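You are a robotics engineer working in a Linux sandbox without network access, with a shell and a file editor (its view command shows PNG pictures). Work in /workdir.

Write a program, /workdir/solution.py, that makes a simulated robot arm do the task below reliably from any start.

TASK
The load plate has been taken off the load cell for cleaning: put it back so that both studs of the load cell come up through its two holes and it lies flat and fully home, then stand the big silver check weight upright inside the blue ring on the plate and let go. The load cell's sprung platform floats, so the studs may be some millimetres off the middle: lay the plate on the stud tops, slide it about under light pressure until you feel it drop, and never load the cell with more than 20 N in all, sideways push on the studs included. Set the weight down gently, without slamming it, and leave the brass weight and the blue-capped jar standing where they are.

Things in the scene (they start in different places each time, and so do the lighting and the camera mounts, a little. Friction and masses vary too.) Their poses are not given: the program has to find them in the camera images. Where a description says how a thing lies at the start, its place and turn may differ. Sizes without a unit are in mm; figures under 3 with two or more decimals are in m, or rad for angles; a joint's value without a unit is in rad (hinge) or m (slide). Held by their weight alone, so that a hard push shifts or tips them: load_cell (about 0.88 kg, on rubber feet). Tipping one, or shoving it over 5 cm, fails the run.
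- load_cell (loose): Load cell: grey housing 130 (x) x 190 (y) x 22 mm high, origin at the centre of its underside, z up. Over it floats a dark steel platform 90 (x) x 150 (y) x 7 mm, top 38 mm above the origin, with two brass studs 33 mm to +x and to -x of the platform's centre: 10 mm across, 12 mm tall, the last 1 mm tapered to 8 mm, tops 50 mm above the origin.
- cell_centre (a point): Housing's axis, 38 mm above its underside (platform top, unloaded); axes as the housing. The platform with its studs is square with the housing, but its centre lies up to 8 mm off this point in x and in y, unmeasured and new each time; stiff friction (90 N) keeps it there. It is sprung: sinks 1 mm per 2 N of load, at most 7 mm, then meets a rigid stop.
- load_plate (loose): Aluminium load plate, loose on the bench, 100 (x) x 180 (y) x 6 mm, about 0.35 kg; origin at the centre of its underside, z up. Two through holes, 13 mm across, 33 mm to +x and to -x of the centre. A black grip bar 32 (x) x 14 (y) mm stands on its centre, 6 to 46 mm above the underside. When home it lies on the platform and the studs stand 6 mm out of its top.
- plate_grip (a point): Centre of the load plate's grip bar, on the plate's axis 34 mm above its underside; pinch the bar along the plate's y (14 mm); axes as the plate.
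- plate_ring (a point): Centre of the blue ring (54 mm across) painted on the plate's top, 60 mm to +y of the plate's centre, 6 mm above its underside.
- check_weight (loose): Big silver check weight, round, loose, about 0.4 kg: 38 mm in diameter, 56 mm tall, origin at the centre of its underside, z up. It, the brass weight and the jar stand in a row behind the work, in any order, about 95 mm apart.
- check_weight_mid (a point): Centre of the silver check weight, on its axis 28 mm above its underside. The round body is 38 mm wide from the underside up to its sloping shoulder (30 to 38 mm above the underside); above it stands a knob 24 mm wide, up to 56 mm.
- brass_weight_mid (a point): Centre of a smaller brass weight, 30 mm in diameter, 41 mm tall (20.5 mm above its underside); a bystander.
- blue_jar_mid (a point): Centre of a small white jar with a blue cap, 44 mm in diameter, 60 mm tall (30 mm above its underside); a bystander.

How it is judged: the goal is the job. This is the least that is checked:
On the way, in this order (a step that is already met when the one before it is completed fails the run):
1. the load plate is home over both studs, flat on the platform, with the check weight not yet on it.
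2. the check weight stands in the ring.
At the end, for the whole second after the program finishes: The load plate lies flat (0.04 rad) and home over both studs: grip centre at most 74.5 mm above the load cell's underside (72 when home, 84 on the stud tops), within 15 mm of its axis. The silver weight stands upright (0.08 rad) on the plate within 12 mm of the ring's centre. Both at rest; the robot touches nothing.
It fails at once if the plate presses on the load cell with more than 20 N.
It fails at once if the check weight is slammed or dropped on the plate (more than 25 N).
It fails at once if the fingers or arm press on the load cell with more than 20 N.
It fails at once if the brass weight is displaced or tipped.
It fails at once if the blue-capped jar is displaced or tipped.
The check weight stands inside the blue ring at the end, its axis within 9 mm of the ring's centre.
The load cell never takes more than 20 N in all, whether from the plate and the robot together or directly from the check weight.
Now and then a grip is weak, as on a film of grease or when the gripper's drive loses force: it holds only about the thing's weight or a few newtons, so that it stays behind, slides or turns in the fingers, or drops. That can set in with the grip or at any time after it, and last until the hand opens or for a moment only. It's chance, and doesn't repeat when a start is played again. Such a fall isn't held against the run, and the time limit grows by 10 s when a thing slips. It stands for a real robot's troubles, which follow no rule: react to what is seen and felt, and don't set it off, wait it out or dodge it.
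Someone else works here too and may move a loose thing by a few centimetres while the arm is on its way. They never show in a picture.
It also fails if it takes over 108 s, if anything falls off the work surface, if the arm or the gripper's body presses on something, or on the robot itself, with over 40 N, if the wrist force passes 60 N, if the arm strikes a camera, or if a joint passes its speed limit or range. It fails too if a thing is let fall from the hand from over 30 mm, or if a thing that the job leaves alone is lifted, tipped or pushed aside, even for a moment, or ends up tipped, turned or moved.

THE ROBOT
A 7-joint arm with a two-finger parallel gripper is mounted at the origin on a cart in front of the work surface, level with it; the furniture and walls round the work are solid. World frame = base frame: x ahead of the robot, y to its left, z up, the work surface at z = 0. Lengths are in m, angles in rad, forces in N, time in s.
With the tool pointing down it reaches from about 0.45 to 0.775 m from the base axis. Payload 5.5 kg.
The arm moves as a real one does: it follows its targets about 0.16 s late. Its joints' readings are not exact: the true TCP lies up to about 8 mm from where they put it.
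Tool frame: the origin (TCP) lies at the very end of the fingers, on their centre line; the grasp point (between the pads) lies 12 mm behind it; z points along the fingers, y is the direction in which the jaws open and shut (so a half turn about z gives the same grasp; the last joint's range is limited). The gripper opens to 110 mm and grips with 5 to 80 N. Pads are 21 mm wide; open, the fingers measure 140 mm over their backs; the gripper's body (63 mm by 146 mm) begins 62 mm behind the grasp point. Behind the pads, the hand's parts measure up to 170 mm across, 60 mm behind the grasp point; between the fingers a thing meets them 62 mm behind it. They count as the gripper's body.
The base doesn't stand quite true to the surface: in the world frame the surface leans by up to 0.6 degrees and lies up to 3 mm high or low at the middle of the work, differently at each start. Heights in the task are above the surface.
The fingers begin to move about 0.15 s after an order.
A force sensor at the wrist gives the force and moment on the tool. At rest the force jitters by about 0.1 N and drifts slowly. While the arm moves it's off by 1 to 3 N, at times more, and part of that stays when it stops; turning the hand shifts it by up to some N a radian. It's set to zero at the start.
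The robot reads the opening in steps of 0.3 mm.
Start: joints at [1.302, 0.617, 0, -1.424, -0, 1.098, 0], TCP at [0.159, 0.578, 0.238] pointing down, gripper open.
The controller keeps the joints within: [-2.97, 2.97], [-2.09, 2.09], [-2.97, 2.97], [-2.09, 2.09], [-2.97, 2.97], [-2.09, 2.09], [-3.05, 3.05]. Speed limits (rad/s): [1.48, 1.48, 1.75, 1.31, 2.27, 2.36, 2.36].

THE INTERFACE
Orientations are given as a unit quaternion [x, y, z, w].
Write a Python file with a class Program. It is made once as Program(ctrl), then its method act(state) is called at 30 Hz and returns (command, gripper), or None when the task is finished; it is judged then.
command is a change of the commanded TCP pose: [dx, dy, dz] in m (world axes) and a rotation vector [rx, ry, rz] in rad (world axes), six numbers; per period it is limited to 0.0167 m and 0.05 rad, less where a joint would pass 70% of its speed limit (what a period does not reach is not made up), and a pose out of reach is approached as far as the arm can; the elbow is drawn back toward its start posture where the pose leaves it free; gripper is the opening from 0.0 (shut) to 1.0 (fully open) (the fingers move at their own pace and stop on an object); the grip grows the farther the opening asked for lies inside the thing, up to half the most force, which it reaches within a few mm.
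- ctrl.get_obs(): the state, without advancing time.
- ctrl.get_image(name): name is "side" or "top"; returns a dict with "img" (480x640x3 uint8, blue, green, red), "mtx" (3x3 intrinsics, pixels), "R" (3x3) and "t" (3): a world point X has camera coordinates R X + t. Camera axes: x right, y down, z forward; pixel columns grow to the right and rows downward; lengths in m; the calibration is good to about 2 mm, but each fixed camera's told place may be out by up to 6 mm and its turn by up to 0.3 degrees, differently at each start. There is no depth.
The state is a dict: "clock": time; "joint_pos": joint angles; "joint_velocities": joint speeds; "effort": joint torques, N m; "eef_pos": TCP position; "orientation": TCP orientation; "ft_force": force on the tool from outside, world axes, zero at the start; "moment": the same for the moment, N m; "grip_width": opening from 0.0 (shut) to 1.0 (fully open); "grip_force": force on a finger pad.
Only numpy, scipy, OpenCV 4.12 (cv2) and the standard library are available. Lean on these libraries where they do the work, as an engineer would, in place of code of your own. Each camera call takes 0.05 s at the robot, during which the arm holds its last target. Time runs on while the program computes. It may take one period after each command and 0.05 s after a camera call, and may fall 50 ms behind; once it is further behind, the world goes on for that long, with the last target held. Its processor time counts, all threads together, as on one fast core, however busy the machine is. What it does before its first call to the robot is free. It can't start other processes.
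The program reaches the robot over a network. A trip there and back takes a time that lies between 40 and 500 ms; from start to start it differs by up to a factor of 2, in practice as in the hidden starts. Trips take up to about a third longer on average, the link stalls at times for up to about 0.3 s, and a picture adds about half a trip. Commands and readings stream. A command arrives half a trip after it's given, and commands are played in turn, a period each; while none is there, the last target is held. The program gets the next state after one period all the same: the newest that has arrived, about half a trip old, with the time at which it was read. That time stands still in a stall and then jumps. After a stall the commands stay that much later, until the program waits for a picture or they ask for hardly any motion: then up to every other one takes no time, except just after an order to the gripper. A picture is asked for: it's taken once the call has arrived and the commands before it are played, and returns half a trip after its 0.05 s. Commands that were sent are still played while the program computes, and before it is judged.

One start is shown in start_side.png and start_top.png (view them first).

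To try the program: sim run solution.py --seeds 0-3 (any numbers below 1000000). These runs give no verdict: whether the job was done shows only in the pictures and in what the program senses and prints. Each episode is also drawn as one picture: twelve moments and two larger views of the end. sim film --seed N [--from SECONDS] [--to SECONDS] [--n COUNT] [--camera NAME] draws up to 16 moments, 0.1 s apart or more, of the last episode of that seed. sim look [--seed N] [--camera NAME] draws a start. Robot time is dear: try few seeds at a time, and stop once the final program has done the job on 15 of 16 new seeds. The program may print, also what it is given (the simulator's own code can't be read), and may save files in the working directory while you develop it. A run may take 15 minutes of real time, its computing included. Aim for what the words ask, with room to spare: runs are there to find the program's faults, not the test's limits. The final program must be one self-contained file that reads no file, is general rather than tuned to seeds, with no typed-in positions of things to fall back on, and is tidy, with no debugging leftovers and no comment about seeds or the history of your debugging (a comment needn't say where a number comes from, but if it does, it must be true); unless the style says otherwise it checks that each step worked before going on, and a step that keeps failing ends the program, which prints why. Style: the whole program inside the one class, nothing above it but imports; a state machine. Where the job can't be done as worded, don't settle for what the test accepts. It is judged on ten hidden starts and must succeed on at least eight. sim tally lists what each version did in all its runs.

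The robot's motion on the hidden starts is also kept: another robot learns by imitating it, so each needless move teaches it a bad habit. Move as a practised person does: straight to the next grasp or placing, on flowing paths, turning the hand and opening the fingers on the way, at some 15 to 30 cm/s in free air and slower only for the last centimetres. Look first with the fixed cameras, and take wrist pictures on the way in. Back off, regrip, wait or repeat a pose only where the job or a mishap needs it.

View /workdir/start_side.png

View /workdir/start_top.png

```bash
cd /workdir; ls -la; sim --help; sim run --help; sim look --help; sim film --help; nproc; python3 -V
```

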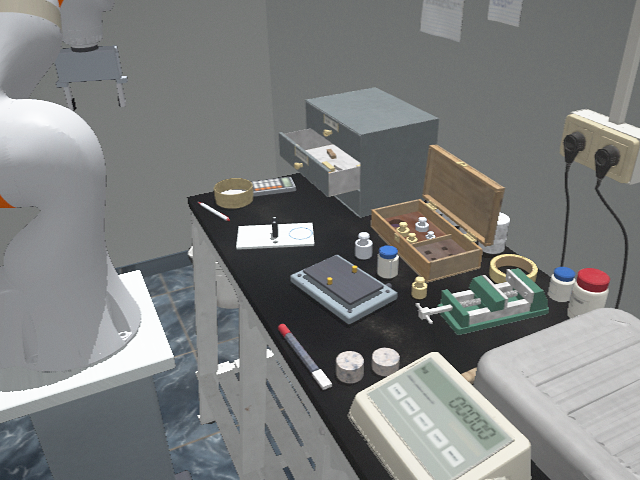

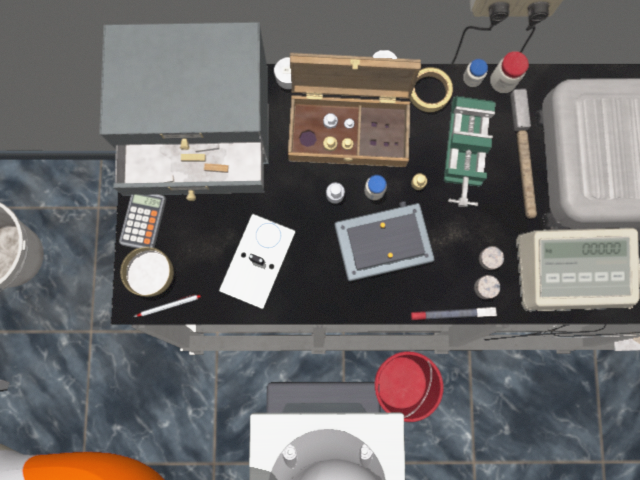

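```text
total 904
drwxr-xr-x  3 agent agent   4096 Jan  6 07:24 .
drwxr-xr-x 23 root  root    4096 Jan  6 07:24 ..
drwxr-xr-x  2 agent agent   4096 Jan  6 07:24 pics
-rw-r--r--  1 agent agent 478282 Jan  1  1970 start_side.png
-rw-r--r--  1 agent agent 432481 Jan  1  1970 start_top.png
usage: sim [-h] {run,look,film,tally} ...

positional arguments:
  {run,look,film,tally}

options:
  -h, --help            show this help message and exit
usage: sim run [-h] [--seeds SEEDS] [--film] program

positional arguments:
  program

options:
  -h, --help     show this help message and exit
  --seeds SEEDS
  --film
usage: sim look [-h] [--seed SEED] [--camera CAMERA]

options:
  -h, --help       show this help message and exit
  --seed SEED
  --camera CAMERA
usage: sim film [-h] [--seed SEED] [--from START] [--to STOP] [--n N]
                [--camera CAMERA]

options:
  -h, --help       show this help message and exit
  --seed SEED
  --from START
  --to STOP
  --n N
  --camera CAMERA
4
Python 3.13.15
```

```bash
cd /workdir; for s in 1 2 3 4; do sim look --seed $s; done; ls -la pics; sim tally; python3 -c "import cv2,scipy,numpy;print(cv2.__version__,scipy.__version__,numpy.__version__)"; pip list 2>/dev/null
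```

```text
picture: /workdir/pics/look_1.png
picture: /workdir/pics/look_2.png
picture: /workdir/pics/look_3.png
picture: /workdir/pics/look_4.png
total 1924
drwxr-xr-x 2 agent agent   4096 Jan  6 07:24 .
drwxr-xr-x 3 agent agent   4096 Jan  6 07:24 ..
-rw-r--r-- 1 agent agent 494253 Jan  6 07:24 look_1.png
-rw-r--r-- 1 agent agent 488970 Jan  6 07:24 look_2.png
-rw-r--r-- 1 agent agent 490221 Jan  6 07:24 look_3.png
-rw-r--r-- 1 agent agent 483073 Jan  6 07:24 look_4.png
no runs yet
4.12.0 1.16.1 2.3.5
```

View /workdir/pics/look_1.png

View /workdir/pics/look_2.png

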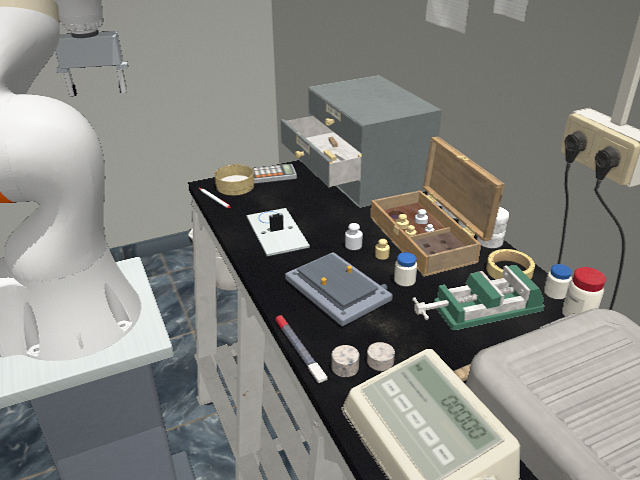

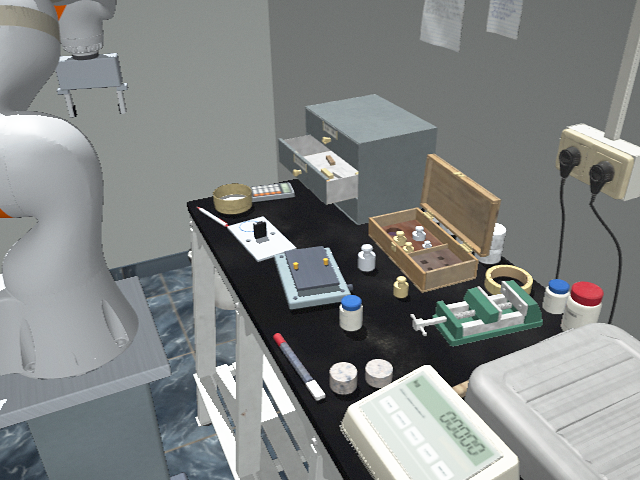

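```bash
cd /workdir; mkdir -p data; cat > cap.py <<'E'
import numpy as np, pickle, time, os
class Program:
    def __init__(s, ctrl):
        s.c=ctrl
    def act(s, st):
        d={'st':st}
        for n in ('top','side'):
            t=s.c.get_obs()['clock']
            d[n]=s.c.get_image(n)
            print(n,t,s.c.get_obs()['clock'])
        d['top2']=s.c.get_image('top')
        k=len(os.listdir('/workdir/data'))
        pickle.dump(d,open('/workdir/data/c%d_%d.pkl'%(k,int(abs(d['top']['t'][0])*1e6)),'wb'))
        print(st); print({k:v for k,v in d['top'].items() if k!='img'});print({k:v for k,v in d['side'].items() if k!='img'})
        return None
E
time sim run cap.py --seeds 0-1; ls data pics
```

```text
seed 0: ran (2.23 s)
  peaks (forces smoothed over 0.04 s; joint_speed as a share of its limit): {'wrist_N': 0.03, 'joint_speed': 0.0}
  printed:
    top 0.0 0.225
    side 0.225 0.5333
    {'clock': 0.0, 'joint_pos': array([ 1.30199853e+00,  6.17299327e-01,  2.91141291e-06, -1.42439901e+00,
           -1.55907152e-08,  1.09829557e+00,  2.80144325e-06]), 'joint_velocities': array([-0.00081032, -0.00012727, -0.00070163,  0.00047086,  0.00014849,
            0.00206957,  0.00017336]), 'effort': array([-1.23580363e-01, -6.03292283e+01, -6.54140437e-01,  2.47383564e+01,
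           -6.54762873e-01, -8.46801567e-03,  1.10034333e-02]), 'eef_pos': array([0.15934935, 0.57848168, 0.237511  ]), 'orientation': array([-6.05981243e-01,  7.95478532e-01,  4.85071987e-04,  6.35376838e-04]), 'ft_force': array([0., 0., 0.]), 'moment': array([-0.00168512, -0.00109   , -0.00253469]), 'grip_force': 0.0, 'grip_width': 0.9991674208144795}
    {'mtx': array([[637.85300054,   0.        , 322.07381208],
           [  0.        , 637.85300054, 231.24269348],
           [  0.        ,   0.        ,   1.        ]]), 'R': array([[ 0.00260875, -0.99999108, -0.00332274],
           [-0.98635707, -0.00202623, -0.16460746],
           [ 0.16459926,  0.00370683, -0.98635356]]), 't': array([0.02455741, 0.5319402 , 1.28507476])}
    {'mtx': array([[600.9831317 ,   0.        , 316.14155845],
           [  0.        , 600.9831317 , 238.55110001],
           [  0.        ,   0.        ,   1.        ]]), 'R': array([[ 0.90363985, -0.42766124, -0.02325681],
           [-0.23839792, -0.45713336, -0.8568521 ],
           [ 0.35581096,  0.77983008, -0.51503747]]), 't': array([-0.46106633,  0.17216906,  1.16067989])}
seed 1: ran (1.92 s)
  peaks (forces smoothed over 0.04 s; joint_speed as a share of its limit): {'wrist_N': 0.05, 'joint_speed': 0.0}
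  printed:
    top 0.0 0.15
    side 0.15 0.3667
    {'clock': 0.0, 'joint_pos': array([ 1.30200032e+00,  6.17300998e-01,  2.77805685e-07, -1.42440091e+00,
            6.25182970e-07,  1.09830035e+00, -7.60921748e-07]), 'joint_velocities': array([-0.00091051, -0.00029089,  0.00093486,  0.00057194,  0.0002087 ,
            0.00107951,  0.00038121]), 'effort': array([-4.91879430e-01, -6.00397802e+01, -8.22886398e-01,  2.48794737e+01,
           -6.65478012e-01, -3.13100816e-02,  1.08820389e-02]), 'eef_pos': array([0.15934893, 0.57847926, 0.23750932]), 'orientation': array([-6.05982402e-01,  7.95477652e-01,  4.82160896e-04,  6.32344852e-04]), 'ft_force': array([0., 0., 0.]), 'moment': array([ 0.00250125, -0.00572275,  0.00169313]), 'grip_force': 0.0, 'grip_width': 0.9991674208144795}
    {'mtx': array([[637.85300054,   0.        , 322.07381208],
           [  0.        , 637.85300054, 231.24269348],
           [  0.        ,   0.        ,   1.        ]]), 'R': array([[-0.01909549, -0.99980658,  0.00470783],
           [-0.99102828,  0.01830443, -0.13239297],
           [ 0.13228119, -0.0071937 , -0.99118613]]), 't': array([0.01828876, 0.49921792, 1.29484105])}
    {'mtx': array([[600.9831317 ,   0.        , 316.14155845],
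           [  0.        , 600.9831317 , 238.55110001],
           [  0.        ,   0.        ,   1.        ]]), 'R': array([[ 0.90985412, -0.41459908, -0.01652532],
           [-0.24109386, -0.49583692, -0.83427783],
           [ 0.33769696,  0.76305528, -0.55109655]]), 't': array([-0.47010512,  0.15187904,  1.17225682])}
2 run
data:
c0_18288.pkl
c1_24557.pkl

pics:
look_1.png
look_2.png
look_3.png
look_4.png

real	0m9.873s
user	0m0.059s
sys	0m0.012s
```

```bash
cd /workdir; sed -i '/print(/d' cap.py; sim run cap.py --seeds 2-15 | grep -c ran; ls data pics; cat > mont.py <<'E'
import pickle,glob,cv2,numpy as np
fs=sorted(glob.glob('data/*.pkl'))
T=[];S=[]
for f in fs:
    d=pickle.load(open(f,'rb'))
    T.append(d['top']['img'][120:350,150:510]);S.append(d['side']['img'][170:400,160:520])
for n,L in(('T',T),('S',S)):
    cv2.imwrite(f'm{n}.png',np.vstack([np.hstack(L[i:i+4]) for i in range(0,16,4)]))
print(fs)
E
python3 mont.py
```

View /workdir/mT.png

View /workdir/mS.png

```text
14
data:
c0_18288.pkl
c10_7686.pkl
c11_10591.pkl
c12_5045.pkl
c13_31347.pkl
c14_30972.pkl
c15_24629.pkl
c1_24557.pkl
c2_29198.pkl
c3_19851.pkl
c4_21197.pkl
c5_20605.pkl
c6_2211.pkl
c7_8071.pkl
c8_17464.pkl
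c9_24529.pkl

pics:
look_1.png
look_2.png
look_3.png
look_4.png
['data/c0_18288.pkl', 'data/c10_7686.pkl', 'data/c11_10591.pkl', 'data/c12_5045.pkl', 'data/c13_31347.pkl', 'data/c14_30972.pkl', 'data/c15_24629.pkl', 'data/c1_24557.pkl', 'data/c2_29198.pkl', 'data/c3_19851.pkl', 'data/c4_21197.pkl', 'data/c5_20605.pkl', 'data/c6_2211.pkl', 'data/c7_8071.pkl', 'data/c8_17464.pkl', 'data/c9_24529.pkl']
```

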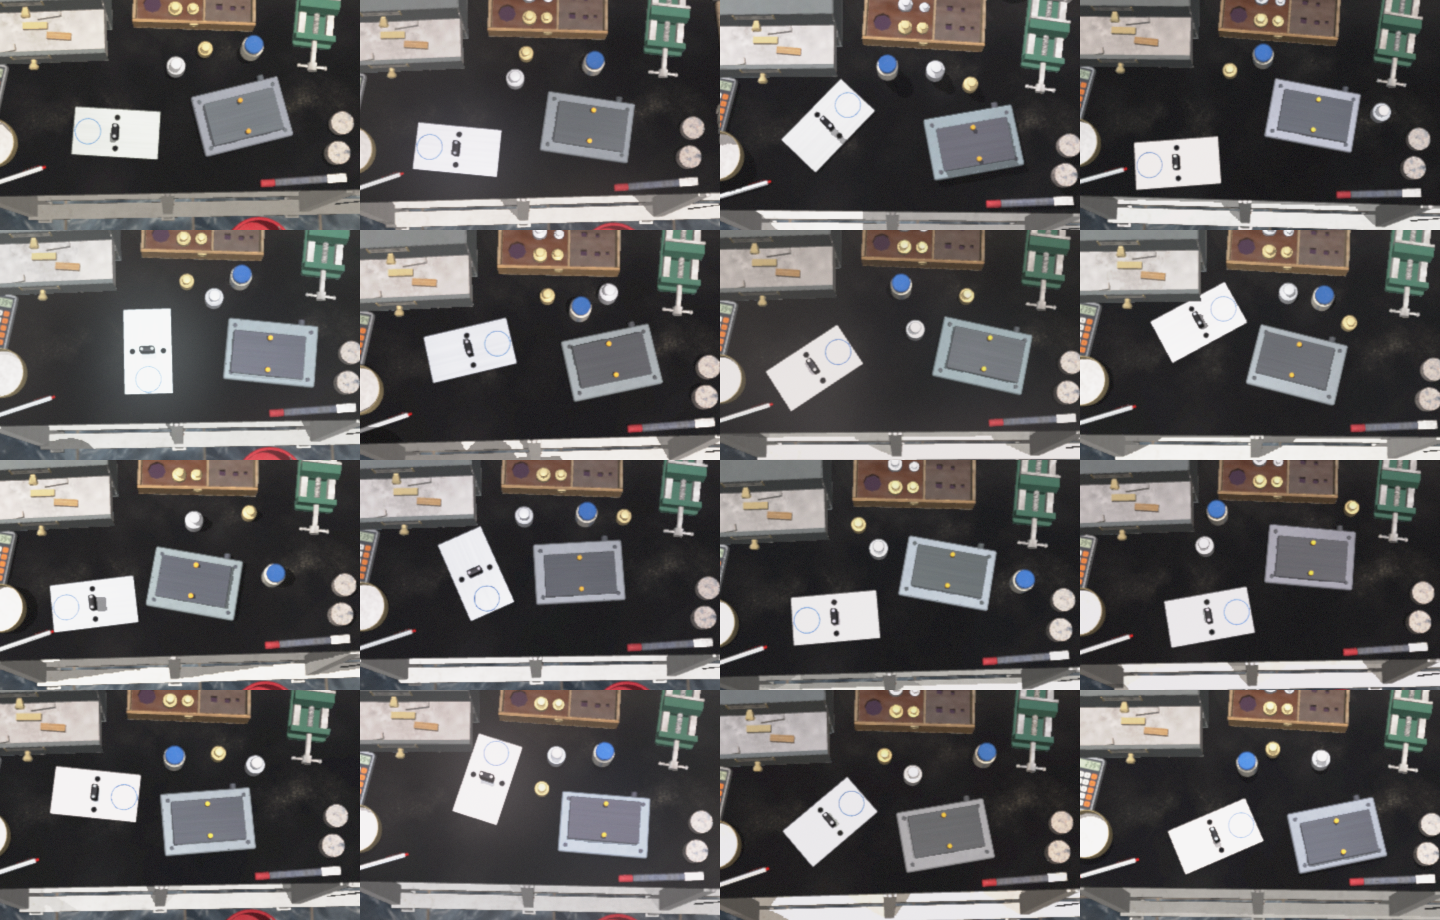

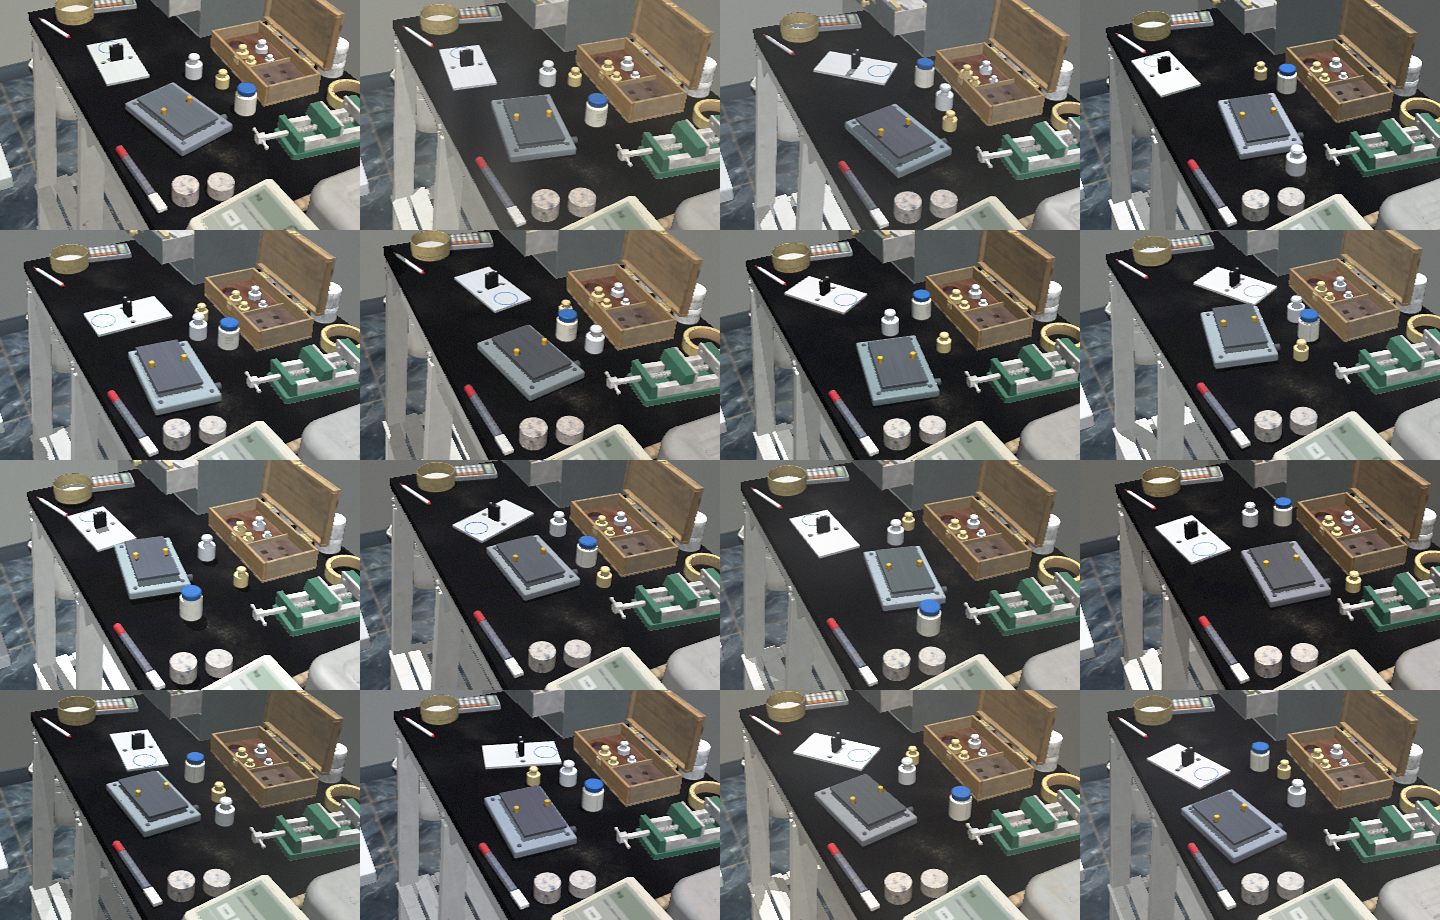

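```bash
cd /workdir; cat > z.py <<'E'
import pickle,glob,cv2,numpy as np
fs=sorted(glob.glob('data/*.pkl'))
L=[]
for i in (2,7):
    d=pickle.load(open(fs[i],'rb'))
    a=d['top']['img'][150:310,200:460];b=d['side']['img'][200:360,200:460]
    L.append(np.hstack([cv2.resize(x,None,fx=3.5,fy=3.5,interpolation=cv2.INTER_CUBIC) for x in (a,b)]))
    print(np.std(d['top']['img'].astype(float)-d['top2']['img']))
    for n in('top','side'): print(-d[n]['R'].T@d[n]['t'])
cv2.imwrite('z.png',np.vstack(L))
E
python3 z.py
```

View /workdir/z.png

```text
1.8519187284569505
[0.28493605 0.01904401 1.34222384]
[ 0.04695435 -1.01976392  0.74148251]
1.848550923103035
[0.31309656 0.02087147 1.35518099]
[ 0.04470002 -1.02360908  0.73459412]
```

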